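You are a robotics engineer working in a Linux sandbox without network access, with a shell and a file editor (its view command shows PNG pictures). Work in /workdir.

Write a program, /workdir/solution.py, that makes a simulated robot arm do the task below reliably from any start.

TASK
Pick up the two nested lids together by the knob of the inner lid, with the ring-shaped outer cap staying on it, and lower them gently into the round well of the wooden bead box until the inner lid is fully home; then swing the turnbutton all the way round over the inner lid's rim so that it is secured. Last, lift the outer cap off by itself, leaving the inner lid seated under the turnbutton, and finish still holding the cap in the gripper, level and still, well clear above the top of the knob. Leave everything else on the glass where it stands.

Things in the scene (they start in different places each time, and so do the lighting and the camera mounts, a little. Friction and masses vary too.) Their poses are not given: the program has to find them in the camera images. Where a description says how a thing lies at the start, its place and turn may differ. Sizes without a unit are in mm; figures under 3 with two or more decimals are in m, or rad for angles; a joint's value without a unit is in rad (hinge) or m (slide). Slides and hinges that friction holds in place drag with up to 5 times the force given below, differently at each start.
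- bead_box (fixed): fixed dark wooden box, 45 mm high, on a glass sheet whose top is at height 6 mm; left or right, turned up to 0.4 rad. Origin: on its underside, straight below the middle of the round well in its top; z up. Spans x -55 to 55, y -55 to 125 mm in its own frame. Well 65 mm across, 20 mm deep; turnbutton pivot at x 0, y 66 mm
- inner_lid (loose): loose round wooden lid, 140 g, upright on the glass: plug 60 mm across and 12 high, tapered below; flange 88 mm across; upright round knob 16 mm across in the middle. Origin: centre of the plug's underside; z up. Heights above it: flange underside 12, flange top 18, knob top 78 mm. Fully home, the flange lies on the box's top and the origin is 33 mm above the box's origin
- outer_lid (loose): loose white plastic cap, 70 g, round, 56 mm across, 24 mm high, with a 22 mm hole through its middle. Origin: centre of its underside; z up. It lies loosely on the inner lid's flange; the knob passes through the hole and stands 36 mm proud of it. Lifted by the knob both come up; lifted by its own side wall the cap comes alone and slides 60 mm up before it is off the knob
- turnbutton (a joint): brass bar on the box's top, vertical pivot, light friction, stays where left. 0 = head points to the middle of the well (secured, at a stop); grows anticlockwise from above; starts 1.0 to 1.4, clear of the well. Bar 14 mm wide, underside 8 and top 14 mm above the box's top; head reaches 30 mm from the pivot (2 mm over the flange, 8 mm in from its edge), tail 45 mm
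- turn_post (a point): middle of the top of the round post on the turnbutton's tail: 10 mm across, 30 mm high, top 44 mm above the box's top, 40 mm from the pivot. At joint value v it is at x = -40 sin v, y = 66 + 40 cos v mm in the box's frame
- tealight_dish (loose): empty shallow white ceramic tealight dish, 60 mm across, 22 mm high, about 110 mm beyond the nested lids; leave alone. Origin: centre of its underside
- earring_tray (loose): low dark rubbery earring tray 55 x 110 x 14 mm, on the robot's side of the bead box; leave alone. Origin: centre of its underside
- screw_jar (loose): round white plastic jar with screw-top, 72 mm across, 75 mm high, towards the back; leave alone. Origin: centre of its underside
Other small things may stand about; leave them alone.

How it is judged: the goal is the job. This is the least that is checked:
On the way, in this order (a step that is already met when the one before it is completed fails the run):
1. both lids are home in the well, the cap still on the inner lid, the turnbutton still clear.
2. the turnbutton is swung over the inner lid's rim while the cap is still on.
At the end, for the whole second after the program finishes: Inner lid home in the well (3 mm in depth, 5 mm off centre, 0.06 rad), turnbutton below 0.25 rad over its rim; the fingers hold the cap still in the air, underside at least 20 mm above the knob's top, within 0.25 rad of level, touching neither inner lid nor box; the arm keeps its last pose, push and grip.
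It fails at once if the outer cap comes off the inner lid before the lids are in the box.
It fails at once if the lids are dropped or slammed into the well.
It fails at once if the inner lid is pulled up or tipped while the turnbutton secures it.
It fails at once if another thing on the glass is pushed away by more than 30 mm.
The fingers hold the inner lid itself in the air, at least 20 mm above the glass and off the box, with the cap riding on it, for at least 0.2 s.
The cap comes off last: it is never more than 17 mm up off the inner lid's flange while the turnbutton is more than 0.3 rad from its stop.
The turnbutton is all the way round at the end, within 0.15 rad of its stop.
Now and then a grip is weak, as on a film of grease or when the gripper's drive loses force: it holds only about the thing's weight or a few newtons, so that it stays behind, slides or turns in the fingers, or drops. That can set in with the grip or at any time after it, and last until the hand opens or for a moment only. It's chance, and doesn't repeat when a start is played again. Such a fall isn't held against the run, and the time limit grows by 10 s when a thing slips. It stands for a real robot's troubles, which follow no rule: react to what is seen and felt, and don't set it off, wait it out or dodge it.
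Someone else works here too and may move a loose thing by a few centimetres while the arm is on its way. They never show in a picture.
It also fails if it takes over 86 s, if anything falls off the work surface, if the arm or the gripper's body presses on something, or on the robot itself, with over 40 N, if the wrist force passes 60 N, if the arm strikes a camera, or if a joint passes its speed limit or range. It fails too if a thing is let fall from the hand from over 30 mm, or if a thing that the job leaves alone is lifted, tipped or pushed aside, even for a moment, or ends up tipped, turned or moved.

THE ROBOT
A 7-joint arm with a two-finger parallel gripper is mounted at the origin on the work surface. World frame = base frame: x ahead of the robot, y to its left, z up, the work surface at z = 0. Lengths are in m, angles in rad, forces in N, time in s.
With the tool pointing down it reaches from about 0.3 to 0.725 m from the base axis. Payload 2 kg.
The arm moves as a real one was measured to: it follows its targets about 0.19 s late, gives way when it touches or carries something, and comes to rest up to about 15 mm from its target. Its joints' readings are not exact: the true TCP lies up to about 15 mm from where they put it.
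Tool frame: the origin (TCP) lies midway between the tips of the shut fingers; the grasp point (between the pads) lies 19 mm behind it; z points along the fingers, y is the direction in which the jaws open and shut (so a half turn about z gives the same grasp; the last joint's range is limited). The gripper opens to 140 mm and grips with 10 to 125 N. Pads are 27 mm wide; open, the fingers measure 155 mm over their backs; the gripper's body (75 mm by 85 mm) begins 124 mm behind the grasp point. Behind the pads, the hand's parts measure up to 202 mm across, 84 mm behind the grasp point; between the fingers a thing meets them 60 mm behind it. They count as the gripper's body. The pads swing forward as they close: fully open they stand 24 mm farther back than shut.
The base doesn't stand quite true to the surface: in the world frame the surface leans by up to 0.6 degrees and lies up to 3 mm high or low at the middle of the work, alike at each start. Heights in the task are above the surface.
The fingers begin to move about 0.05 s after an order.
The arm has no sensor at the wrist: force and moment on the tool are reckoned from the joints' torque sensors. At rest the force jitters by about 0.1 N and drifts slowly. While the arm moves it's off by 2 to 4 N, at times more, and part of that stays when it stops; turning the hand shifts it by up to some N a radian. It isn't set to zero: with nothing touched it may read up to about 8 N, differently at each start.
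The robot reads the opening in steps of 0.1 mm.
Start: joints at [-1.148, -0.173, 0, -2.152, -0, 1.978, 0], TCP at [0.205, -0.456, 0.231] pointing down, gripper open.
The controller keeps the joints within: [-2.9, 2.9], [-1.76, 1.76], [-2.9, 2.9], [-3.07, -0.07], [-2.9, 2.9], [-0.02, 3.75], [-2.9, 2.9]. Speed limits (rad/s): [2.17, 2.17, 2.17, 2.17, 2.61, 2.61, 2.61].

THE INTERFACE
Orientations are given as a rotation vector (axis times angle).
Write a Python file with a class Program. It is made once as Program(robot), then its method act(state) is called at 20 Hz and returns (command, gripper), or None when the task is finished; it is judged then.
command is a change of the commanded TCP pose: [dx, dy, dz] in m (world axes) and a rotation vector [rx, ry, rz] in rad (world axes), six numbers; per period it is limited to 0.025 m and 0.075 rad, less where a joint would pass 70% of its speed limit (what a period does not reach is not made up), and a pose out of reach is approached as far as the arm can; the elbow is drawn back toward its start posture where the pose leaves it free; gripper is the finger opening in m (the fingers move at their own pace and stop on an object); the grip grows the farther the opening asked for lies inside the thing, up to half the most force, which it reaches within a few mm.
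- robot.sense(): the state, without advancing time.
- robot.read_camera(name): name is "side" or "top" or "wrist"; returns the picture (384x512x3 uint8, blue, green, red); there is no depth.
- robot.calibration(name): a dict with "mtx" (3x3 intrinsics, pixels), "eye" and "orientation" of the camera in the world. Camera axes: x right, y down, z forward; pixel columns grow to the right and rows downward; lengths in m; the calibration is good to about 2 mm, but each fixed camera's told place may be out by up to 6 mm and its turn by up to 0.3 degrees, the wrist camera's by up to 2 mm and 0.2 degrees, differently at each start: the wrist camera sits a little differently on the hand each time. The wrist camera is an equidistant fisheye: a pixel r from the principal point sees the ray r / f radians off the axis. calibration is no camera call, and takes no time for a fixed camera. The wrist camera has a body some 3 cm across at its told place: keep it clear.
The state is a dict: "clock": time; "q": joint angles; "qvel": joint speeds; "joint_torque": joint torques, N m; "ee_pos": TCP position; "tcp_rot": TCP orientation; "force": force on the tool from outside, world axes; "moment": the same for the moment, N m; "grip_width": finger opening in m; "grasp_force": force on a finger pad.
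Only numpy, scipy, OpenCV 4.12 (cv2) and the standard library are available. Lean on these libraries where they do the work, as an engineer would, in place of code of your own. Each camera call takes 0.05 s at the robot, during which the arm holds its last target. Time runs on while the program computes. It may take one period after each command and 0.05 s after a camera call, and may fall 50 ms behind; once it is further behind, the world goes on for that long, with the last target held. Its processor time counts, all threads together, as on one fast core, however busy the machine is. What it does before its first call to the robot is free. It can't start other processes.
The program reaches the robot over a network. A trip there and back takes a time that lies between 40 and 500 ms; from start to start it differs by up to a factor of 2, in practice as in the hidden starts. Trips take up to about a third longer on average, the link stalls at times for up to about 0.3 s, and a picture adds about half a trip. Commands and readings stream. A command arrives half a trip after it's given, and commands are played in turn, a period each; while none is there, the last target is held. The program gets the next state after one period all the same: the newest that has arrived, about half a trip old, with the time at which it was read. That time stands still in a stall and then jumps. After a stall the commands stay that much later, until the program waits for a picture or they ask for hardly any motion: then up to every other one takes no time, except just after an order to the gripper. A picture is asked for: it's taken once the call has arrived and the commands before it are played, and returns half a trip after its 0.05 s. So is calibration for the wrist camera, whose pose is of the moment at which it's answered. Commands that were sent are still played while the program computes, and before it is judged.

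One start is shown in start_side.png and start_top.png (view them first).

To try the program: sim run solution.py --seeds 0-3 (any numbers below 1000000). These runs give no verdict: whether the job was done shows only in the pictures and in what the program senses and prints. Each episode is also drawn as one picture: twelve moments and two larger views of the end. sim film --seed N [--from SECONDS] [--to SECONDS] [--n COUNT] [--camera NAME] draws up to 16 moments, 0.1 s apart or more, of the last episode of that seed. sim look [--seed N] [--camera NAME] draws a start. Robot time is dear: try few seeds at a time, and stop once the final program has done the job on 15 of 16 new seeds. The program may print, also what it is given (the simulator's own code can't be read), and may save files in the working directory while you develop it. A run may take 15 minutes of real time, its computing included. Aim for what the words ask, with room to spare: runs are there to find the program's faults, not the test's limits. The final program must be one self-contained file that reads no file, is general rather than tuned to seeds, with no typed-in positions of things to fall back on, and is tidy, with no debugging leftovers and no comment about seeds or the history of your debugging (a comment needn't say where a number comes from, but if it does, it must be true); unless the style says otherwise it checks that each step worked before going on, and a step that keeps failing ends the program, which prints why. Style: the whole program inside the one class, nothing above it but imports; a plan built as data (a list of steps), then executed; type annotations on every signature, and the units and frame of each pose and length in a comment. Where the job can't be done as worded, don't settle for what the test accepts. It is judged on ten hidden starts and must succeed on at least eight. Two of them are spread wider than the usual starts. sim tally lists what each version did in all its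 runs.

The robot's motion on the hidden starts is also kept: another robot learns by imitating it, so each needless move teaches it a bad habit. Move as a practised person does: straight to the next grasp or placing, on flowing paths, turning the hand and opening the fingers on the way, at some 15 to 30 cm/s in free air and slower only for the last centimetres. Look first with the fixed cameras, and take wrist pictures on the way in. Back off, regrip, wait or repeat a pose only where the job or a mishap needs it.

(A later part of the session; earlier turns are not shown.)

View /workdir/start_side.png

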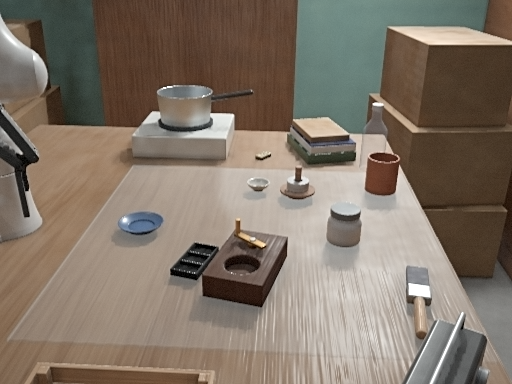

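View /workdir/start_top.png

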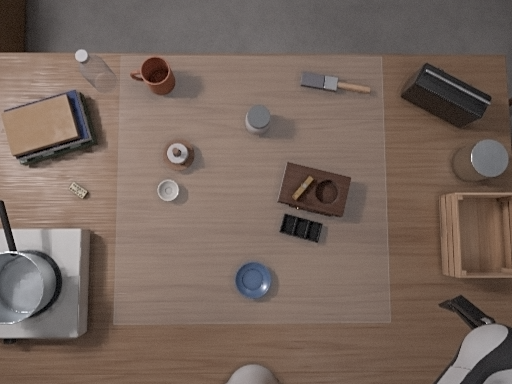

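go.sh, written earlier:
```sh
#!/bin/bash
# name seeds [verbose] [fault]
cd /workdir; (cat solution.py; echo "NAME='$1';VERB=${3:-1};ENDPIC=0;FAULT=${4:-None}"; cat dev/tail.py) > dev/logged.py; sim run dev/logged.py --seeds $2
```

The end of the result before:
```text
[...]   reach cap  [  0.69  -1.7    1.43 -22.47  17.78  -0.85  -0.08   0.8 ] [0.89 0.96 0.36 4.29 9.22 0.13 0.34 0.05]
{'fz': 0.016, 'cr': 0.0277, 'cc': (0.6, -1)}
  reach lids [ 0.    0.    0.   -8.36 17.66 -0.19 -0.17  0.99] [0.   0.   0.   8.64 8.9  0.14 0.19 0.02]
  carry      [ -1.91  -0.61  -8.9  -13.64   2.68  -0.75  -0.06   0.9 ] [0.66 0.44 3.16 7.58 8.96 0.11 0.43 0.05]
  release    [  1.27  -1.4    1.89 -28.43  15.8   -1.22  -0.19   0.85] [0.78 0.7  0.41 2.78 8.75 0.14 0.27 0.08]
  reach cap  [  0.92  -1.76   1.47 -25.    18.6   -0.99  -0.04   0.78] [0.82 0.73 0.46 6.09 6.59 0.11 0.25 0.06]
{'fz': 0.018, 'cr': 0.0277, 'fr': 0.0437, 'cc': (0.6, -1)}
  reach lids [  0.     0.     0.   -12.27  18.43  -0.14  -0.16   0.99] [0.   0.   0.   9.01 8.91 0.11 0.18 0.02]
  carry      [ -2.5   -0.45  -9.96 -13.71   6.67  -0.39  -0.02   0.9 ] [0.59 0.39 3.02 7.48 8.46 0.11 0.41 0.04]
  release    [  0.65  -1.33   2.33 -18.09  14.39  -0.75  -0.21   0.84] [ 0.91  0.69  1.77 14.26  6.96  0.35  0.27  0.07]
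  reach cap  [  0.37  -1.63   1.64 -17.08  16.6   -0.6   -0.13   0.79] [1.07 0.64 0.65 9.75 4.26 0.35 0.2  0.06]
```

```bash
cd /workdir/dev; cat > ident4.py <<'E'
import ident3
from ident3 import *
from multiprocessing import Pool
def segs(f):
    log=pickle.load(open(f,'rb'))[0];d=prep(log);tags=[l[6] for l in log];out=[]
    for a,b in [('reach lids','grip knob'),('reach cap','lift cap')]:
        if a not in tags or b not in tags: continue
        i=tags.index(a)+(6 if a=='reach cap' else 0);j=len(tags)-tags[::-1].index(b)
        out.append({k:v[i:j] for k,v in d.items()})
    return out
DS=[s for f in sorted(glob.glob('../d/pair_*')) for s in segs(f)]
x=np.load('model.npy');sc=np.where(x0==0,.2,abs(x0)*.5);sc[sl['g']]=2;sc[sl['kq']]*=.3
ser=[]
for d in DS:
    X=np.tile(x,(13,1));X[:,0]=np.linspace(.11,.23,13);r=resid(X,d);i=abs(r).mean((1,2)).argmin();print(X[i,0],abs(r[i]).mean())
    ser.append(('res',d['t'],r[i][:,:3].clip(-4,4)))
plot(ser,'../pics/b.png',h=140)
E
OMP_NUM_THREADS=1 python3 ident4.py
```

View /workdir/pics/b.png

```text
0.14 0.370604322561865
0.16999999999999998 0.41384184326918777
0.18 0.6008220501057268
0.21000000000000002 0.6770663789219082
0.2 0.328712350741716
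0.23 0.7944049442747034
0.15 0.26517822268964586
0.18 0.6060653031194199
0.14 0.45029480412107786
0.23 1.2003012895226786
0.16 0.4242239248878933
0.19 0.46455644281168185
```

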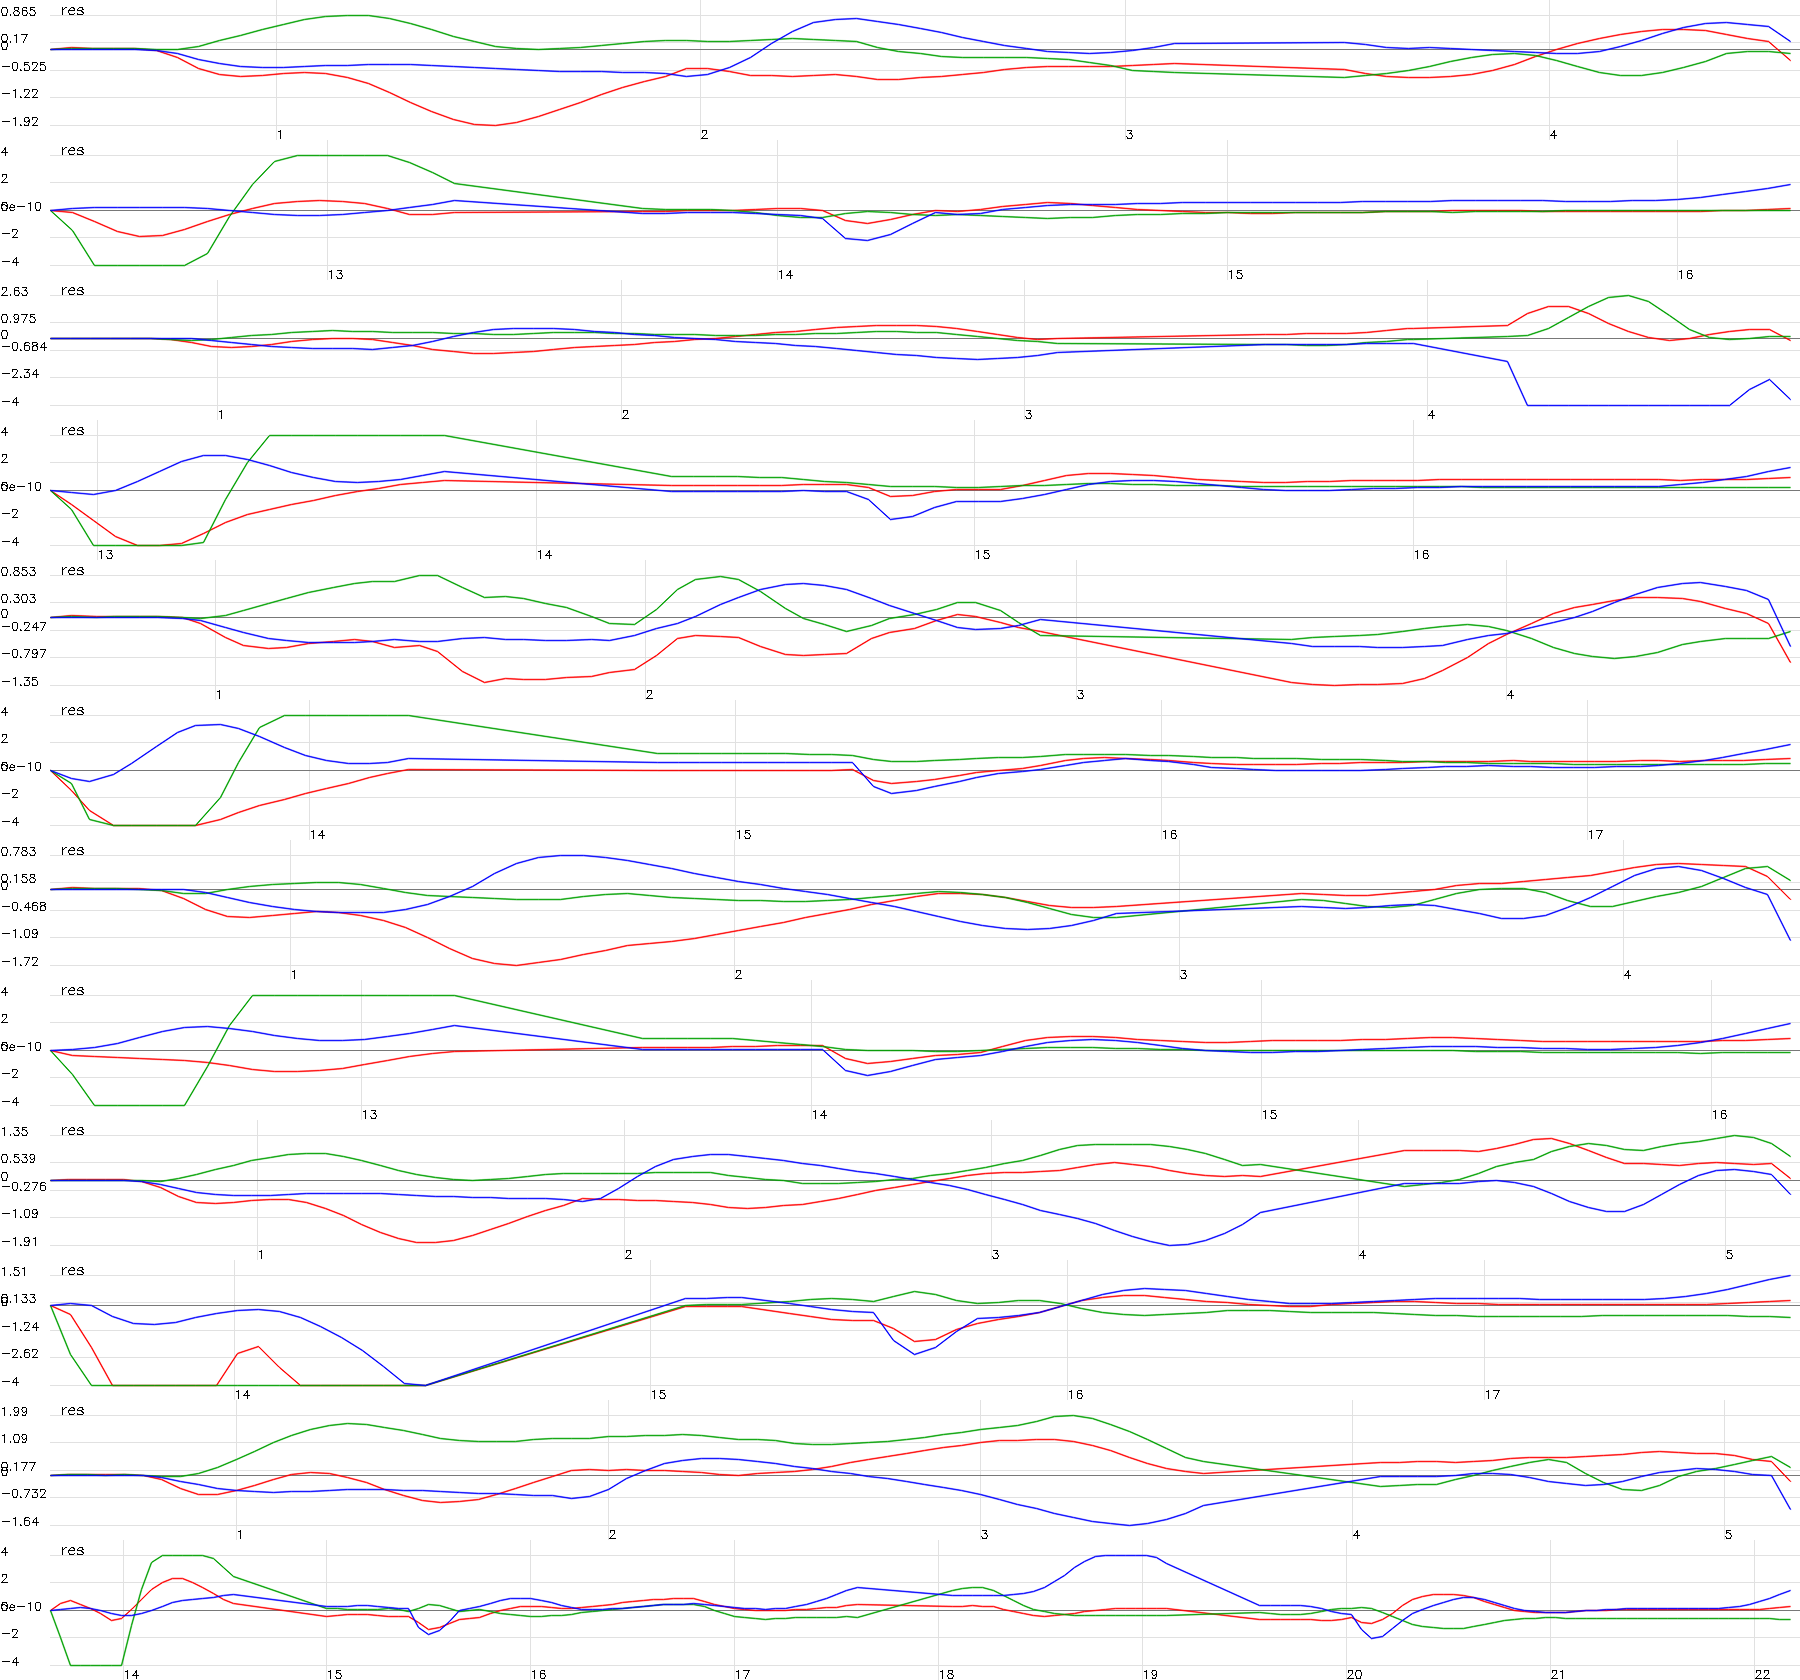

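```bash
cd /workdir/dev; cat > loop.py <<'E'
import sys; sys.path.insert(0,'/workdir')
from ident3 import *
import re
SRC=open('../solution.py').read();X=np.load('model.npy')
class Arm:
    def __init__(s,rng):
        s.P={n:X[None,k].copy() for n,k in sl.items()};s.P['f']*=rng.uniform(.9,1.1,7);s.P['b']+=rng.normal(0,.05,7);s.P['g']+=rng.normal(0,.4);s.h=rng.uniform(.04,.08)
        s.q=Q0.copy();s.qd=Q0.copy();s.v=np.zeros(7);s.fr=np.zeros(7);s.t=0;s.p,Rm,_=tcp(Q0);s.R=R.from_matrix(Rm);s.T=[0];s.QD=[Q0];s.H=[(0,Q0,s.v)];s.load=0
    def sense(s):
        t,q,v=[h for h in s.H[-12:] if h[0]<=max(0,s.t-s.h)][-1];p,Rm,_=tcp(q)
        return dict(clock=t,q=q,qvel=v,ee_pos=p,tcp_rot=R.from_matrix(Rm).as_rotvec(),force=np.zeros(3),grip_width=.1,grasp_force=50)
    def calibration(s,n): return S[0]['wrist'][1]
    def step(s,c=None):
        if c is not None:
            s.p=s.p+c[:3];s.R=R.from_rotvec(c[3:])*s.R;q=s.qd
            for it in range(2):
                p,Rm,J=tcp(q);Jp=np.linalg.pinv(J);q=q+Jp@np.r_[s.p-p,(s.R*R.from_matrix(Rm).inv()).as_rotvec()]-(np.eye(7)-Jp@J)[:,2]*q[2]*.039*(it==0)
            s.qd=q
        s.T+=[s.t+s.h+.06];s.QD+=[s.qd];p,Rm,J=tcp(s.q);K,D,M=[m[0] for m in mats(s.P,J,Rm[:,2],mass(s.q))];dt=.0125;A=np.linalg.inv(M+dt*D+dt*dt*K*.5)*dt;f=s.P['f'][0];QD=np.array(s.QD[-8:])
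        for k in range(4):
            qd=np.array([np.interp(s.t+dt/2,s.T[-8:],c) for c in QD.T])
            vn=s.v+A@(K@(qd-s.q-.5*dt*s.v)-D@s.v+s.P['b'][0]-(s.P['g'][0]+s.load)*J[2]+s.fr)
            for it in range(2):
                for j in range(7):
                    nf=min(max(s.fr[j]-vn[j]/A[j,j],-f[j]),f[j]);vn=vn+A[:,j]*(nf-s.fr[j]);s.fr[j]=nf
            s.v=vn;s.q=s.q+dt*vn;s.t+=dt;s.H.append((s.t,s.q,s.v))
def trial(subs,seed):
    src=SRC
    for a,b in subs: assert a in src,a;src=src.replace(a,b)
    ns={};exec(src,ns);rng=np.random.default_rng(seed);arm=Arm(rng);p=ns['Program'](arm);U=p.UP
    sg=rng.choice([-1,1]);lid=np.array([rng.uniform(.47,.66),-sg*rng.uniform(.05,.25),.058]);b=np.array([rng.uniform(.43,.66),sg*rng.uniform(.12,.3),.051]);p.box=np.r_[b,0,0,rng.uniform(-.4,.4),1.2]
    def run(g):
        tr=[]
        for c in g: arm.step(c);p.state=arm.sense();tr.append(tcp(arm.q)[0])
        return np.array(tr)
    def pic():
        run(p._hold(2))
        for k in range(4): arm.step()
        p.state=arm.sense()
    hand=p._hand(.3);run(p._move([lid+U*.12,lid+U*.06],hand));pic();run(p._move([lid+U*.03,lid],hand,.15));run(p._hold(7));arm.load=p.load=2.1
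    hv=b+U*.087+np.r_[rng.normal(0,.004,2),0];run(p._move([np.r_[lid[:2],.147],np.r_[lid[:2],.177],np.r_[(lid+hv)[:2]/2,.177],np.r_[hv[:2],.177],hv],hand));pic()
    home=b+U*.04;tr=run(p._move([home+U*h for h in (.036,.026,.012,0)],hand,.1,(.017,.025)));tr=np.vstack([tr,run(p._settle())])
    e1=np.linalg.norm((tr-home)[(tr[:,2]<home[2]+.013)][:,:2],axis=1).max();arm.load=0;p._let_go(.04);pic()
    run(p._move([b+[0,.04,.04],p._post(1.2)],p._hand(.9),.15));run(p._move([p._post(v) for v in np.linspace(1.2,0,8)[1:]],hand,.08,free=False));run(p._settle());p._let_go(.09)
    g=b+U*.0105;l=np.r_[g[:2],p.position[2]];run(p._move([(p.position+l)/2,.1*p.position+.9*l,g],hand,.15));pic();g=g+np.r_[rng.normal(0,.0007,2),0]
    run(p._move([g],hand,.03));tr=run(p._hold(8));e2=np.linalg.norm((tr[-1]-g)[:2]);arm.load=p.load=.7
    tr=run(p._move([g+U*h for h in (.004,.012,.03,.102)],hand,.07));e3=np.linalg.norm((tr-g)[(tr[:,2]<g[2]+.06)&(tr[:,2]>g[2]+.005)][:,:2],axis=1).max()
    return np.array([e1,e2,e3])*1e3
if __name__=='__main__':
    from multiprocessing import Pool
    pool=Pool(4);F='0.9 * self.FRICTION';G='1.3 * self.PERIOD';N='(speed / 0.08)';B='step / 0.001'
    for subs in eval(sys.argv[1]):
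        r=np.array(pool.starmap(trial,[(subs,i) for i in range(24)]));print(subs,r.mean(0),r.max(0),flush=True)
E
export OMP_NUM_THREADS=1 OPENBLAS_NUM_THREADS=1; time python3 loop.py "[[],[(F,'1.0 * self.FRICTION')],[(F,'0.8 * self.FRICTION')],[(G,'0.0*self.PERIOD')],[(G,'0.6*self.PERIOD')],[(G,'2.0*self.PERIOD')],[(N,'(speed/0.04)')],[(N,'(speed/0.2)')],[(B,'step/0.0003')],[(B,'step/0.003')],[(F,'np.array([.5,.95,.5,.95,.95,.95,.95]) * self.FRICTION')],[('ACCELERATION = 0.6','ACCELERATION = 0.4')],[('SERVO_LAG = 0.12','SERVO_LAG = 0.16')]]"
```

```text
[] [0.6661 1.0362 1.4449] [1.4424 1.6181 2.6904]
[('0.9 * self.FRICTION', '1.0 * self.FRICTION')] [0.6745 1.117  1.1984] [1.6385 1.9478 2.6673]
[('0.9 * self.FRICTION', '0.8 * self.FRICTION')] [0.7462 1.1212 1.7796] [1.5006 2.0945 2.697 ]
[('1.3 * self.PERIOD', '0.0*self.PERIOD')] [1.2076 1.982  1.8437] [2.7961 3.5325 2.9371]
[('1.3 * self.PERIOD', '0.6*self.PERIOD')] [0.7595 1.5297 1.6805] [1.5436 2.4128 2.6716]
[('1.3 * self.PERIOD', '2.0*self.PERIOD')] [0.7786 0.7243 1.3877] [1.9482 1.2227 2.2212]
[('(speed / 0.08)', '(speed/0.04)')] [0.6787 1.076  1.5226] [1.4498 1.7264 2.8981]
[('(speed / 0.08)', '(speed/0.2)')] [0.7391 1.0443 1.3928] [1.4921 2.091  2.9033]
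[('step / 0.001', 'step/0.0003')] [0.6514 1.0805 1.4451] [1.5354 2.0541 2.5262]
[('step / 0.001', 'step/0.003')] [0.629  1.225  1.5197] [2.0836 2.2031 2.2097]
[('0.9 * self.FRICTION', 'np.array([.5,.95,.5,.95,.95,.95,.95]) * self.FRICTION')] [0.5705 0.9872 1.3476] [1.1881 1.7531 2.5573]
[('ACCELERATION = 0.6', 'ACCELERATION = 0.4')] [0.6138 0.9973 1.4554] [1.2617 1.9326 2.4006]
[('SERVO_LAG = 0.12', 'SERVO_LAG = 0.16')] [0.8874 1.1317 1.4889] [2.1703 1.7535 2.4912]

real	0m44.208s
user	2m47.347s
sys	0m0.185s
```

```bash
cd /workdir/dev; export OMP_NUM_THREADS=1 OPENBLAS_NUM_THREADS=1; cat > exp1.txt <<'E'
(lambda fr,PP,leak:[
 fr+PP(.3,1.3),fr+PP(.5,1.3),fr+PP(.5,2.0),fr+PP(.7,1.0),fr+PP(.5,.6),fr+PP(.5,2.0)+leak(.02),fr+PP(.5,2.5)+leak(.05),fr+PP(.5,1.3)+[('SERVO_LAG = 0.12','SERVO_LAG = 0.09')],fr+PP(.5,1.3)+[('SERVO_LAG = 0.12','SERVO_LAG = 0.14')]
])([(F,'np.array([.6,1,.6,1,.95,1,.95]) * self.FRICTION')],
 lambda k,g:[('self.trim + gain * error, -bound, bound)','self.trim + gain * error + %g*(error*gain/%g/self.PERIOD-getattr(self,"e",0)), -bound, bound);self.e=error*gain/%g/self.PERIOD'%(k,g,g)),(G,'%g*self.PERIOD'%g)],
 lambda l:[('np.clip(self.trim + gain','np.clip(self.trim-%g*(self.trim-.5*getattr(self,"e",0)) + gain'%l)])
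E
python3 loop.py "$(cat exp1.txt)" | sed 's/.*)\] \[/[/'
```

```text
[0.5608 1.0903 1.1778] [1.0851 2.058  2.2079]
[0.6232 0.9462 1.0834] [0.9977 1.9525 2.034 ]
[0.665  0.8474 1.1227] [1.0432 1.7399 2.2529]
[0.7891 0.9154 1.0374] [1.334  1.562  1.7465]
[0.7499 1.131  1.0449] [1.3636 1.8345 1.9525]
[0.8063 0.8433 0.9546] [1.2555 1.697  1.9123]
[0.9547 0.7186 0.9953] [1.5807 1.5548 1.5697]
[0.6476 0.8575 1.1285] [1.0246 1.7365 1.9577]
[0.6716 0.9619 1.1346] [1.2922 1.7181 2.0737]
```

```bash
cd /workdir; cp solution.py dev/v1.py; python3 - <<'E'
s=open('solution.py').read()
def rep(a,b,n=1):
    global s
    assert s.count(a)==n,(a,s.count(a)); s=s.replace(a,b)
def between(a,b,new):
    global s
    i=s.index(a);j=s.index(b,i); s=s[:i]+new+s[j:]

between('"""Seat two','class Program','''from collections import Counter, deque
from operator import itemgetter
from types import SimpleNamespace
from typing import Any, Callable, Generator, Optional, Sequence

import cv2
import numpy as np
from scipy.interpolate import BSpline, CubicHermiteSpline
from scipy.ndimage import maximum_filter, uniform_filter1d
from scipy.spatial.transform import Rotation


''')
rep('''    """Finds the things with the top camera, refines them from the wrist, and runs a plan.

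''','''    """Seats two nested lids in the bead box, secures the turnbutton and lifts the cap off.

    The top camera finds the things; edge models fitted to wrist pictures place them exactly.
''')
rep("    CARRY_Z = 0.125                     # world height of the plug in mid-carry, clear of the post\n",
    "    CARRY_CLEARANCE = 0.070             # plug above the box's top in mid-carry, over the post\n")
rep("CAP_CLEARANCE = 0.042 ","CAP_CLEARANCE = 0.040 ")
rep("    CRUISE = 0.28 ","    FIRM_GRIP = 20.0                    # N, less than this is a weak grip\n    CRUISE = 0.28 ")
rep("    SAG = 1.7\n","    SAG = 1.7\n    FRICTION_SHARE = np.array([0.6, 1.0, 0.6, 1.0, 0.95, 1.0, 0.95])    # made up for in advance\n")
rep("0.9 * self.FRICTION *","self.FRICTION_SHARE * self.FRICTION *")
between("        self.trim = np.zeros(6) ","        self.recent","""        self.drift = np.zeros(6)                        # m and rad, world: integrated error
        self.trim = np.zeros(6)                         # m and rad, world: the whole correction
""")
between("        self.lid_in_hand = (np","\n        wrist = robot","""        self.lid_in_hand = (np.zeros(3), -self.UP)      # origin (m) and axis, tool frame
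        self.lids_lost = False
        self.level: Optional[Rotation] = None           # world: tool as read -> tool as it is
        self.half_trip = np.inf                         # s, the link's delay one way
""")
between("        self.plan = [","    # ------------------------------------------------------------------ motion",'''        self.plan = [
            # name, action, when it is needed (None: always), where to go on if it fails
            ("survey", self._survey, None, "survey"),
            ("find lids", self._find_lost_lids, self._lids_are_lost, "find lids"),
            ("reach lids", self._reach_lids, self._hand_is_empty, "find lids"),
            ("grip knob", self._grip_knob, self._lids_lie_loose, "find lids"),
            ("carry", self._carry, self._holding, "find lids"),
            ("seat", self._seat, self._holding, "find lids"),
            ("release", self._release, self._holding, "find lids"),
            ("swing", self._swing, None, "swing"),
            ("put cap back", self._put_cap_back, self._holding, "reach cap"),
            ("reach cap", self._reach_cap, None, "reach cap"),
            ("check turnbutton", self._check_turnbutton, None, "swing"),
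            ("grip cap", self._grip_cap, None, "reach cap"),
            ("lift cap", self._lift_cap, None, "put cap back"),
        ]
        self.commands = self._execute()

    def act(self, state: dict) -> Optional[tuple[np.ndarray, float]]:
        self.state = state
        command = next(self.commands, None)
        return None if command is None else (command, self.opening)

    def _execute(self) -> Motion:
        names = [step[0] for step in self.plan]
        failures: Counter = Counter()
        index = 0
        while index < len(self.plan):
            name, action, needed, fallback = self.plan[index]
            trouble = (yield from action()) if needed is None or needed() else None
            if trouble is None:
                index += 1
                continue
            failures[name] += 1
            print(f"{self.state['clock']:.1f} s, {name}: {trouble}")
            if failures[name] >= self.MAX_FAILURES:
                print(f"Giving up: '{name}' keeps failing ({trouble}).")
                return trouble
            yield from self._settle()
            self._stop_pushing()
            index = names.index(fallback)
        print("Done: lid seated and secured, cap held above the knob.")
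        return None

    # ------------------------------------------------------------------ conditions

    def _holding(self) -> bool:
        return self.held_width > 0

    def _hand_is_empty(self) -> bool:
        return not self._holding()

    def _lids_are_lost(self) -> bool:
        return self.lids_lost

    def _lids_lie_loose(self) -> bool:
        return not self._holding() and self._not_home() is not None

    def _not_home(self) -> Optional[str]:
        off = self.lid[:3] + self.UP * self.FLANGE_Z[0] - self.box[:3]      # m, world
        tilt = np.hypot(*self.lid[3:5])
        if np.hypot(*off[:2]) > 0.0055 or abs(off[2]) > 0.006 or tilt > 0.07:
            return f"the lid is not home: off by {np.round(1000 * off)} mm and {tilt:.2f} rad"
        return None

    # ------------------------------------------------------------------ steps

    def _survey(self) -> Motion:
        """Find the box and the lids from above, before moving."""
        yield from ()
        view = self._look("top")
        middle = np.array([0.52, 0.0])      # m, world: middle of the arm's work area
        reach = (0.30, 0.48)                # m, half its extent along world x and y
        box = self._find_box(view, np.r_[middle, self.BOX_TOP_Z], reach, np.arange(-0.7, 0.71, 0.1))
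        lid = self._find_lid(view, middle, reach, [self.GLASS_Z])
        if box is None or lid is None:
            return "the top camera shows no " + ("box" if box is None else "lids")
        self.box, self.lid = box, lid
        return None

    def _find_lost_lids(self) -> Motion:
        """After a mishap, rise until the wrist camera takes in the place round the lids."""
        self._let_go(0.14)
        hand = self._hand(self.HAND_SKEW)
        for offset in ([0.04, 0.0, 0.0], [0.11, 0.0, -0.02]):       # m, tool frame
            vantage = np.r_[self.lid[:2], self.box[2] + 0.135] + hand.apply(offset)     # m, world
            trouble = yield from self._move([np.r_[self.position[:2], vantage[2]], vantage], hand)
            if trouble:
                return trouble
            yield from self._hold(2)
            lid = self._find_lid(self._look("wrist"), self.lid[:2], (0.2, 0.2),
                                 [self.box[2] - self.BOX_HEIGHT, self.box[2]])
            if lid is not None:
                self.lid, self.lids_lost = lid, False
                return None
        return "no lids stand upright, with the cap on, near where they were lost"

    def _reach_lids(self) -> Motion:
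        """Come in above the knob and measure the lids, which may have been moved meanwhile."""
        self._let_go(0.07)
        for _ in range(2):
            hand = self._hand(self.HAND_SKEW)
            hover = (self._place(self.lid, self.UP * self.KNOB_TOP)      # m, world
                     + hand.apply([0.015, 0.0, -self.LOOK_CLEARANCE]))
            height = max(hover[2], self.position[2])
            via = [np.r_[self.position[:2], height],
                   np.r_[0.85 * hover[:2] + 0.15 * self.position[:2], (height + hover[2]) / 2]]
            trouble = yield from self._move(via + [hover], hand)
            if trouble:
                return trouble
            yield from self._hold(1)
            view = self._look("wrist")
            lid = self._find_lid(view, self.lid[:2], (0.10, 0.10), [self.lid[2]])
            if lid is None:
                self.lids_lost = True
                return "the wrist camera shows no lids"
            if self.level is None:
                lid = self._take_bearings(view, lid)
            shift, self.lid = np.linalg.norm(lid[:2] - self.lid[:2]), lid
            if shift < 0.04:
                break
        if np.linalg.norm(self.lid[:2] - self.box[:2]) < 0.04:      # they may have fallen home
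            self._measure_box(view)
        return None

    def _grip_knob(self) -> Motion:
        """Slide the fingers down round the knob and close them."""
        grip = self._place(self.lid, self.UP * self.KNOB_GRIP_Z)            # m, world
        above = self._place(self.lid, self.UP * (self.KNOB_TOP + 0.012))    # m, world
        hand = self._tilt_to(self._turn(self.lid)[:, 2]) * self._hand(self.HAND_SKEW)
        self.opening = 0.05
        trouble = yield from self._move([above, (above + grip) / 2, grip], hand, speed=0.15,
                                        force_limit=9.0)
        return trouble or (yield from self._grip(2 * self.KNOB_R))

    def _carry(self) -> Motion:
        """Bring the lids over the well, then measure the box and how the lids sit in the hand."""
        self.load = self.LIDS_WEIGHT
        start = self.position                                                       # m, world
        hover = self.box[:3] + self.UP * (self.WELL_CLEARANCE + self.KNOB_GRIP_Z)   # m, world
        top = hover[2] + min(self.CARRY_CLEARANCE - self.WELL_CLEARANCE,
                             0.4 * np.linalg.norm(hover[:2] - start[:2]))
        via = [np.r_[start[:2], 0.3 * start[2] + 0.7 * top], np.r_[start[:2], top],
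               np.r_[(start[:2] + hover[:2]) / 2, top], np.r_[hover[:2], top]]
        trouble = yield from self._move(via + [hover], self._hand(self.HAND_SKEW))
        if trouble:
            return trouble
        yield from self._hold(2)
        view = self._look("wrist")
        origins = view.tcp + view.tool.apply(np.outer(self.KNOB_GRIP_Z + np.array([0, 0.015]), self.UP))
        lid = self._fit_lid(view, origins, over_box=True)
        trouble = self._check_grip()
        if trouble or lid is None:
            return trouble or "the lids are not seen in the hand"
        self.lid = lid
        if not self._measure_box(view):
            return "the wrist camera shows no box"
        to_tool = view.tool.inv()
        self.lid_in_hand = (to_tool.apply(lid[:3] - view.tcp), to_tool.apply(self._turn(lid)[:, 2]))
        # The jaws centre the knob, so its offset along them is the camera mount's error.
        knob = to_tool.apply(self._place(lid, self.UP * self.KNOB_GRIP_Z) - view.tcp)   # m, tool frame
        self.wrist_eye[1] -= np.clip(knob[1], -0.003, 0.003)
        return None

    def _seat(self) -> Motion:
        """Lower the plug into the well until the flange bears on the box."""
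        origin, axis = self.lid_in_hand
        hand = self._hand(self.HAND_SKEW)
        hand = self._tilt_to(hand.apply(axis)).inv() * hand
        home = self.box[:3] - self.UP * self.FLANGE_Z[0] - hand.apply(origin)       # m, world
        press = 0.007                       # m, asked for below the seat
        path = [home + self.UP * height for height in (0.036, 0.026, 0.012, -press)]
        for _ in range(2):
            trouble = yield from self._move(path, hand, speed=0.10, creep=(0.022, 0.025),
                                            force_limit=12.0)
            trouble = trouble or (yield from self._settle())
            if trouble or self.state["ee_pos"][2] > self.position[2] + 0.002:
                break
            path = [self.position - self.UP * press]        # nothing has held the hand up yet
        short = self.state["ee_pos"][2] - home[2]           # m, world
        if not trouble and short > 0.007:
            return f"the lid stopped {1000 * short:.0f} mm above its seat"
        return trouble

    def _release(self) -> Motion:
        """Open the fingers and check that the lid is home."""
        self._let_go(0.042)
        yield from self._hold(3)
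        trouble = self._measure_at_well()
        self.lids_lost = trouble is not None
        return trouble

    def _swing(self) -> Motion:
        """Slide out past the knob, take the post between the fingers and lead it to the stop."""
        angle = self.box[6]
        hand = self._hand(max(angle - self.HAND_SKEW, self.HAND_SKEW))
        post = self._post(angle)
        self.opening = max(self.opening, 0.042)
        via = [self.position + self.rotation.apply([-0.025, 0.0, 0.0]),
               self.position + self.rotation.apply([-0.045, 0.0, 0.0]),
               post + hand.apply([0.022, 0.0, 0.0])]
        trouble = yield from self._move(via + [post], hand, speed=0.15, force_limit=12.0)
        if trouble:
            return trouble
        wide, self.opening = self.opening > 0.05, 0.014
        yield from self._hold(5 if wide else 0)
        arc = [self._post(v) for v in np.linspace(angle, 0.0, 8)[1:]]
        # The arm gives way to the turnbutton's friction, so it is asked to go on past the stop.
        arc.append(arc[-1] + Rotation.from_euler("z", self.box[5]).apply([0.018, 0.0, 0.0]))
        trouble = yield from self._move(arc, self._hand(self.HAND_SKEW), speed=0.08,
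                                        creep=(0.02, 0.05), force_limit=22.0, free=False)
        return trouble or (yield from self._settle())

    def _put_cap_back(self) -> Motion:
        """Lower a badly held cap over the knob again, to take a new grip."""
        self.opening = self.held_width - self.SQUEEZE
        rest = np.r_[self.position[:2], self.lid[2] + self.CAP_GRIP_Z + 0.012]      # m, world
        trouble = yield from self._move([rest], self.rotation, speed=0.06, force_limit=8.0)
        return trouble or (yield from self._settle())

    def _reach_cap(self) -> Motion:
        """Slide in with the fingers either side of the cap, and look at lids and turnbutton."""
        self._let_go(0.09)
        grip = self._place(self.lid, self.UP * self.CAP_GRIP_Z)             # m, world
        above = np.r_[grip[:2], self.position[2]]                           # m, world
        via = [(self.position + above) / 2, 0.1 * self.position + 0.9 * above]
        trouble = yield from self._move(via + [grip], self._hand(self.HAND_SKEW), speed=0.15,
                                        force_limit=14.0)
        if trouble:
            return trouble
        yield from self._hold(2)
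        return self._measure_at_well()

    def _check_turnbutton(self) -> Motion:
        yield from ()
        return f"it is {self.box[6]:.2f} rad from its stop" if self.box[6] > 0.07 else None

    def _grip_cap(self) -> Motion:
        """Centre the jaws on the knob and close them on the cap's side wall."""
        self.opening = 0.07
        grip = self._place(self.lid, self.UP * self.CAP_GRIP_Z)             # m, world
        trouble = yield from self._move([grip], self.rotation, speed=0.03)
        return trouble or (yield from self._grip(2 * self.CAP_R))

    def _lift_cap(self) -> Motion:
        """Draw the cap up with its hole centred on the knob, and check that it sits firmly."""
        self.load = self.CAP_WEIGHT
        # The jaws have centred the cap in their own direction; across them it lies as it lay.
        across = self.rotation.apply([1.0, 0.0, 0.0])
        off_centre = self.state["ee_pos"] - self.position + np.r_[-self.lid[5:7], 0.0]  # m, world
        line = self.position + across * np.clip(across @ off_centre, -0.004, 0.004)     # m, world
        rise = self.KNOB_TOP - self.CAP_Z[0] + self.CAP_CLEARANCE
        path = [line + self.UP * height for height in (0.004, 0.012, 0.03, rise)]
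        trouble = yield from self._move(path, self.rotation, speed=0.07, force_limit=12.0)
        if trouble:
            return trouble
        yield from self._hold(3)
        view = self._look("wrist")
        origins = view.tcp - np.outer(self.CAP_GRIP_Z + np.array([0.0, 0.012]), self.UP)
        cap = self._fit_lid(view, origins, over_box=True, cap_only=True)
        trouble = self._check_grip()
        if trouble or cap is None:
            return trouble or "the cap is not seen in the hand"
        slid, tilt = origins[0, 2] - cap[2], np.hypot(*cap[3:5])
        if slid > 0.007 or tilt > 0.15 or self.state["grasp_force"] < self.FIRM_GRIP:
            return f"the cap is held badly: slid {1000 * slid:.0f} mm, tilted {tilt:.2f} rad"
        return None

    # ------------------------------------------------------------------ parts of steps

    def _grip(self, width: float) -> Motion:
        """Close gently on a thing `width` m across and check that it is held firmly."""
        for self.opening in np.linspace(width + 0.008, width - self.SQUEEZE, 6):
            yield from self._hold(1)
        for _ in range(16):
            gap = self.state["grip_width"] - width      # m; the pads give a few mm
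            if self.state["grasp_force"] > self.FIRM_GRIP and -0.006 < gap < 0.003:
                self.held_width = width
                return None
            yield from self._hold(1)
        return (f"the fingers closed to {1000 * self.state['grip_width']:.0f} mm "
                f"with {self.state['grasp_force']:.0f} N")

    def _check_grip(self) -> Optional[str]:
        """Notice when the fingers have closed past the thing they held."""
        if self.state["grip_width"] > self.held_width - 0.0065:
            return None
        if self.load == self.LIDS_WEIGHT:
            self.lid[:2], self.lids_lost = self.state["ee_pos"][:2], True
        self.held_width = self.load = 0.0
        return "it slipped out of the fingers"

    def _let_go(self, opening: float) -> None:
        """Open the fingers to `opening` m."""
        self.opening, self.held_width, self.load = opening, 0.0, 0.0
        self._stop_pushing()

    def _stop_pushing(self) -> None:
        """Go on from where the hand is, not from where it was asked to be."""
        self.position, self.trim = np.array(self.state["ee_pos"]), self.drift
        self.recent.clear()

    def _take_bearings(self, view: SimpleNamespace, lid: np.ndarray) -> np.ndarray:
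        """Learn the joint readings' error from the first wrist picture; returns the lid pose.

        The lids stand level, so their seeming tilt is the hand's. Their offset from where the
        top camera put them holds for the box too, unless it is so large that they were moved.
        """
        tilt = np.r_[lid[3:5], 0.0]
        self.level = Rotation.from_rotvec(-tilt if np.linalg.norm(tilt) < 0.07 else 0 * tilt)
        origin = view.tcp + self.level.apply(lid[:3] - view.tcp)            # m, world
        shift = origin - self.lid[:3]
        self.box[:3] += shift if np.hypot(*shift[:2]) < 0.024 else shift * self.UP
        return np.r_[origin, (tilt + self.level.as_rotvec())[:2], lid[5:7]]

    def _measure_box(self, view: SimpleNamespace) -> bool:
        """Update the box pose from a wrist picture in which the lids have been measured."""
        rim = self._circle(self.FLANGE_R + 0.003, self.FLANGE_Z[1], 24)[:, 0]
        self._hide(view, self._place(self.lid, rim))
        box = self._find_box(view, self.box[:3], (0.05, 0.05), [self.box[5]])
        if box is not None:
            self.box = box
        return box is not None

    def _measure_at_well(self) -> Optional[str]:
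        """Update both poses from a wrist picture; returns what is wrong unless the lids are home."""
        view = self._look("wrist")
        lid = self._fit_lid(view, [self.box[:3] - self.UP * self.FLANGE_Z[0]], over_box=True)
        if lid is None:
            return "the lids are not seen in the well"
        self.lid = lid
        return self._not_home() if self._measure_box(view) else "the wrist camera shows no box"

    def _hand(self, skew: float) -> Rotation:
        """Tool orientation (world, as read): truly down, jaws `skew` rad from the box's x axis."""
        down = Rotation.from_euler("xz", [np.pi, self.box[5] - np.pi / 2 + skew])
        return down if self.level is None else self.level.inv() * down

    def _tilt_to(self, axis: np.ndarray) -> Rotation:
        """The turn from upright to a lid's axis (world); none for a tilt too small to matter."""
        if np.hypot(*axis[:2]) < 0.07:
            return Rotation.identity()
        return Rotation.align_vectors(axis, self.UP)[0]

    def _post(self, angle: float) -> np.ndarray:
        """Where the TCP holds the post (m, world) with the turnbutton at `angle` rad."""
        local = [-self.POST_ARM * np.sin(angle), self.PIVOT_Y + self.POST_ARM * np.cos(angle),
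                 self.POST_GRIP_Z]
        return self.box[:3] + Rotation.from_euler("z", self.box[5]).apply(local)

''')
rep("""        self.opening = self.held_width - self.SQUEEZE
        rest""","""        rest""")
rep("""        home = self.box[:3] - self.UP * self.FLANGE_Z[0] - hand.apply(origin)       # m, world
""","""        home = self.box[:3] - self.UP * self.FLANGE_Z[0] - (self.level * hand).apply(origin)    # m, world
""")
rep("self._tilt_to(hand.apply(axis))","self._tilt_to((self.level * hand).apply(axis))")
rep("""                return f"the hand met {knock:.0f} N"
            if self._lost_grip():
                return self._lost_grip()
""","""                self._stop_pushing()
                return f"the hand met {knock:.0f} N"
            slipped = self._check_grip()
            if slipped:
                return slipped
""")
rep("""            if self._lost_grip() or (self.state["clock"] > since + 0.12 and moved < 0.005 * passed):
                break
            before = self.state
        return self._lost_grip()
""","""            if self.state["clock"] > since + 0.12 and moved < 0.005 * passed:
                break
            before = self.state
        return self._check_grip()
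""")
between("        gain = 1.3 * self.PERIOD","    def _kinematics","""        error = error / (1 + (speed / 0.08) ** 2)       # at speed it is mostly inertia: leave it
        bound = np.repeat([0.008, 0.03], 3)
        self.drift = np.clip(0.985 * self.drift + 1.8 * self.PERIOD * error, -bound, bound)
        self.trim = self.drift + np.clip(0.55 * error, -bound / 2, bound / 2)

""")
rep('"""Integrate the TCP\'s distance from its recent path, which the link\'s delay doesn\'t affect."""','"""Feed back the TCP\'s distance from its recent path, which the link\'s delay doesn\'t affect."""')
rep("""        before = self.state
        picture = self.robot.read_camera(camera).astype(np.float32)
""","""        before = self.state
        picture = self.robot.read_camera(camera).astype(np.float32)
        self.state = after = self.robot.sense()
        # A picture takes a period and three half trips; a stall only ever adds to that.
        self.half_trip = min(self.half_trip, max(after["clock"] - before["clock"] - self.PERIOD, 0.06) / 3)
""")
between("        # The picture is taken between","        view.mtx, view.eye = self.wrist_mtx","""        # The picture was taken between the two readings, while the arm was coming to rest.
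        clocks = [before["clock"], max(after["clock"], before["clock"] + self.PERIOD)]
        moment = max(clocks[0], clocks[1] - self.PERIOD - self.half_trip)
        joints = CubicHermiteSpline(clocks, [before["q"], after["q"]],
                                    [before["qvel"], after["qvel"]])(moment)
        view.tcp, tool, _ = self._kinematics(joints)
        view.tool = tool if self.level is None else self.level * tool
""")
between("    def _hide_lid","    # ------------------------------------------------------------------ finding","")
between("            for cell in sorted(map(tuple, peaks)","    def _find_box","""            for cell in peaks[np.argsort(-score[tuple(peaks.T)])[:3]]:
                origin = np.r_[points[tuple(cell)][:2], height]
                over_box = height > self.GLASS_Z + self.BOX_HEIGHT / 2
                found.append(self._match_lid(view, origin, over_box))
                if found[-1][1] > 0.85:
                    return found[-1][0]
        pose, support = max(found, key=itemgetter(1), default=(None, 0.0))
        return pose if support > 0.55 else None

""")
between("    def _fit_lid","    def _fit_box",'''    def _fit_lid(self, view: SimpleNamespace, origins: Sequence[np.ndarray], over_box: bool,
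                 cap_only: bool = False) -> Optional[np.ndarray]:
        """The lid pose that fits best, starting from these places (m, world) of its origin."""
        found = []
        for origin in origins:
            found.append(self._match_lid(view, origin, over_box, cap_only))
            if found[-1][1] > 0.85:
                break
        pose, support = max(found, key=itemgetter(1))
        return pose if support > 0.55 else None

    def _match_lid(self, view: SimpleNamespace, origin: np.ndarray, over_box: bool,
                   cap_only: bool = False) -> tuple[np.ndarray, float]:
        """Fit upright lids near `origin` (m, world), or tilted ones if those fit much better."""
        pose, support = self._match_outlines(view, np.r_[origin, np.zeros(4)], 0.03, over_box, cap_only)
        if support > 0.8 or not view.fisheye:
            return pose, support
        found = [(pose, support + 0.1)]
        cap = origin + self.UP * self.CAP_Z[1]      # m, world: stays put, as it is what was found
        for heading in np.arange(6) * np.pi / 3:
            guess = np.r_[0.0, 0.0, 0.0, 0.3 * np.cos(heading), 0.3 * np.sin(heading), 0.0, 0.0]
            guess[:3] = cap - self._place(guess, self.UP * self.CAP_Z[1])
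            found.append(self._match_outlines(view, guess, 0.2, over_box, cap_only))
        best = max(found, key=itemgetter(1))
        return (pose, support) if best is found[0] else best

    def _match_outlines(self, view: SimpleNamespace, guess: np.ndarray, tilt_spread: float,
                        over_box: bool, cap_only: bool) -> tuple[np.ndarray, float]:
        """Fit the outlines of cap, flange and knob; returns the lid pose and its support."""
        eye = (view.eye - guess[:3]) @ self._turn(guess)       # m, lid frame

        def outline(radius: float, heights: Sequence[float], count: int) -> np.ndarray:
            rim = self._circle(radius, heights[1], count)
            rim[rim[:, 0, :2] @ eye[:2] > radius ** 2, :, 2] = heights[0]
            return rim

        cap = outline(self.CAP_R - 0.0003, self.CAP_Z, 64)      # its wall has flats
        is_top = cap[:, 0, 2] == self.CAP_Z[1]
        # Edges, how brightness and redness differ inside them, and whether they go with the cap.
        parts = [(cap[is_top], (1.0, -0.5), 1), (cap[~is_top], (0.3, -1.3), 1)]
        if not cap_only:
            knob = outline(self.KNOB_R, (0.0, self.KNOB_TOP), 24)
            # Against the dark box only the flange's lit top stands out, not its side.
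            flange = ((self._circle(self.FLANGE_R, self.FLANGE_Z[1], 72), (0.4, 1.5), 0) if over_box
                      else (outline(self.FLANGE_R, self.FLANGE_Z, 72), (0.0, 2.5), 0))
            parts += [flange, (knob[knob[:, 0, 2] > 0], (-0.7, 1.0), 0)]
        edges, contrast, loose = self._join(parts)

        def model(pose: np.ndarray) -> np.ndarray:
            return self._place(pose, edges + loose[:, None, None] * np.r_[pose[5:7], 0.0])

        depth, tilt, play = (0.02, tilt_spread, 0.002) if view.fisheye else (0.002, 0.002, 0.0003)
        spread = [0.02, 0.02, depth, tilt, tilt] + [1e-5 if cap_only else play] * 2
        return self._match(view, model, contrast, guess, np.array(spread))

''')
open('solution.py','w').write(s)

s=open('dev/tail.py').read()
between("        if NAME.startswith('pair')","        return v","")
rep("'w %.1f f %.0f'%(s.state['grip_width']*1e3,s.state['grasp_force'])) if VERB else 0","'w %.1f f %.0f'%(s.state['grip_width']*1e3,s.state['grasp_force']),np.round(1e3*(s.state['ee_pos']-s.position),1)) if VERB else 0\n                if n=='survey' and NAME.startswith('mv'): a=np.random.default_rng(int(s.lid[0]*1e7)).uniform(0,6.28);s.lid[:2]+=.045*np.array([np.cos(a),np.sin(a)])")
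rep("s.pics[-1]['M'].append((s._project(view,model(pose)[:,0]),pose,sup))","s.pics[-1]['M'].append((s._project(view,model(pose)[:,0]),pose,sup,len(pose) if a[2][5]<.04 else 0))")
open('dev/tail.py','w').write(s)
s=open('dev/show.py').read()
rep("""pts=[max(M,key=lambda m:m[2])[0]] if p['tag']=='reach lids' and M else [m[0] for m in M[:1]+M[2:][-1:]]""","""L=[m for m in M if m[3]];B=[m for m in M if not m[3]];pts=[m[0] for m in sorted(L,key=lambda m:m[2])[-1:]+B[-1:]]""")
rep("pics[1:7]","pics[1:]");rep("ims+=(row+[row[0]*0]*5)[:5]","ims+=row+[row[0]*0]*(-len(row)%5)")
rep("np.round([m[2] for m in M],2)","np.round([m[2] for m in M[:1]+sorted(L[1:],key=lambda m:m[2])[-1:]+B[-1:]],2)")
open('dev/show.py','w').write(s)
E
dev/go.sh r2 8-13; cd dev; python3 show.py r2
```

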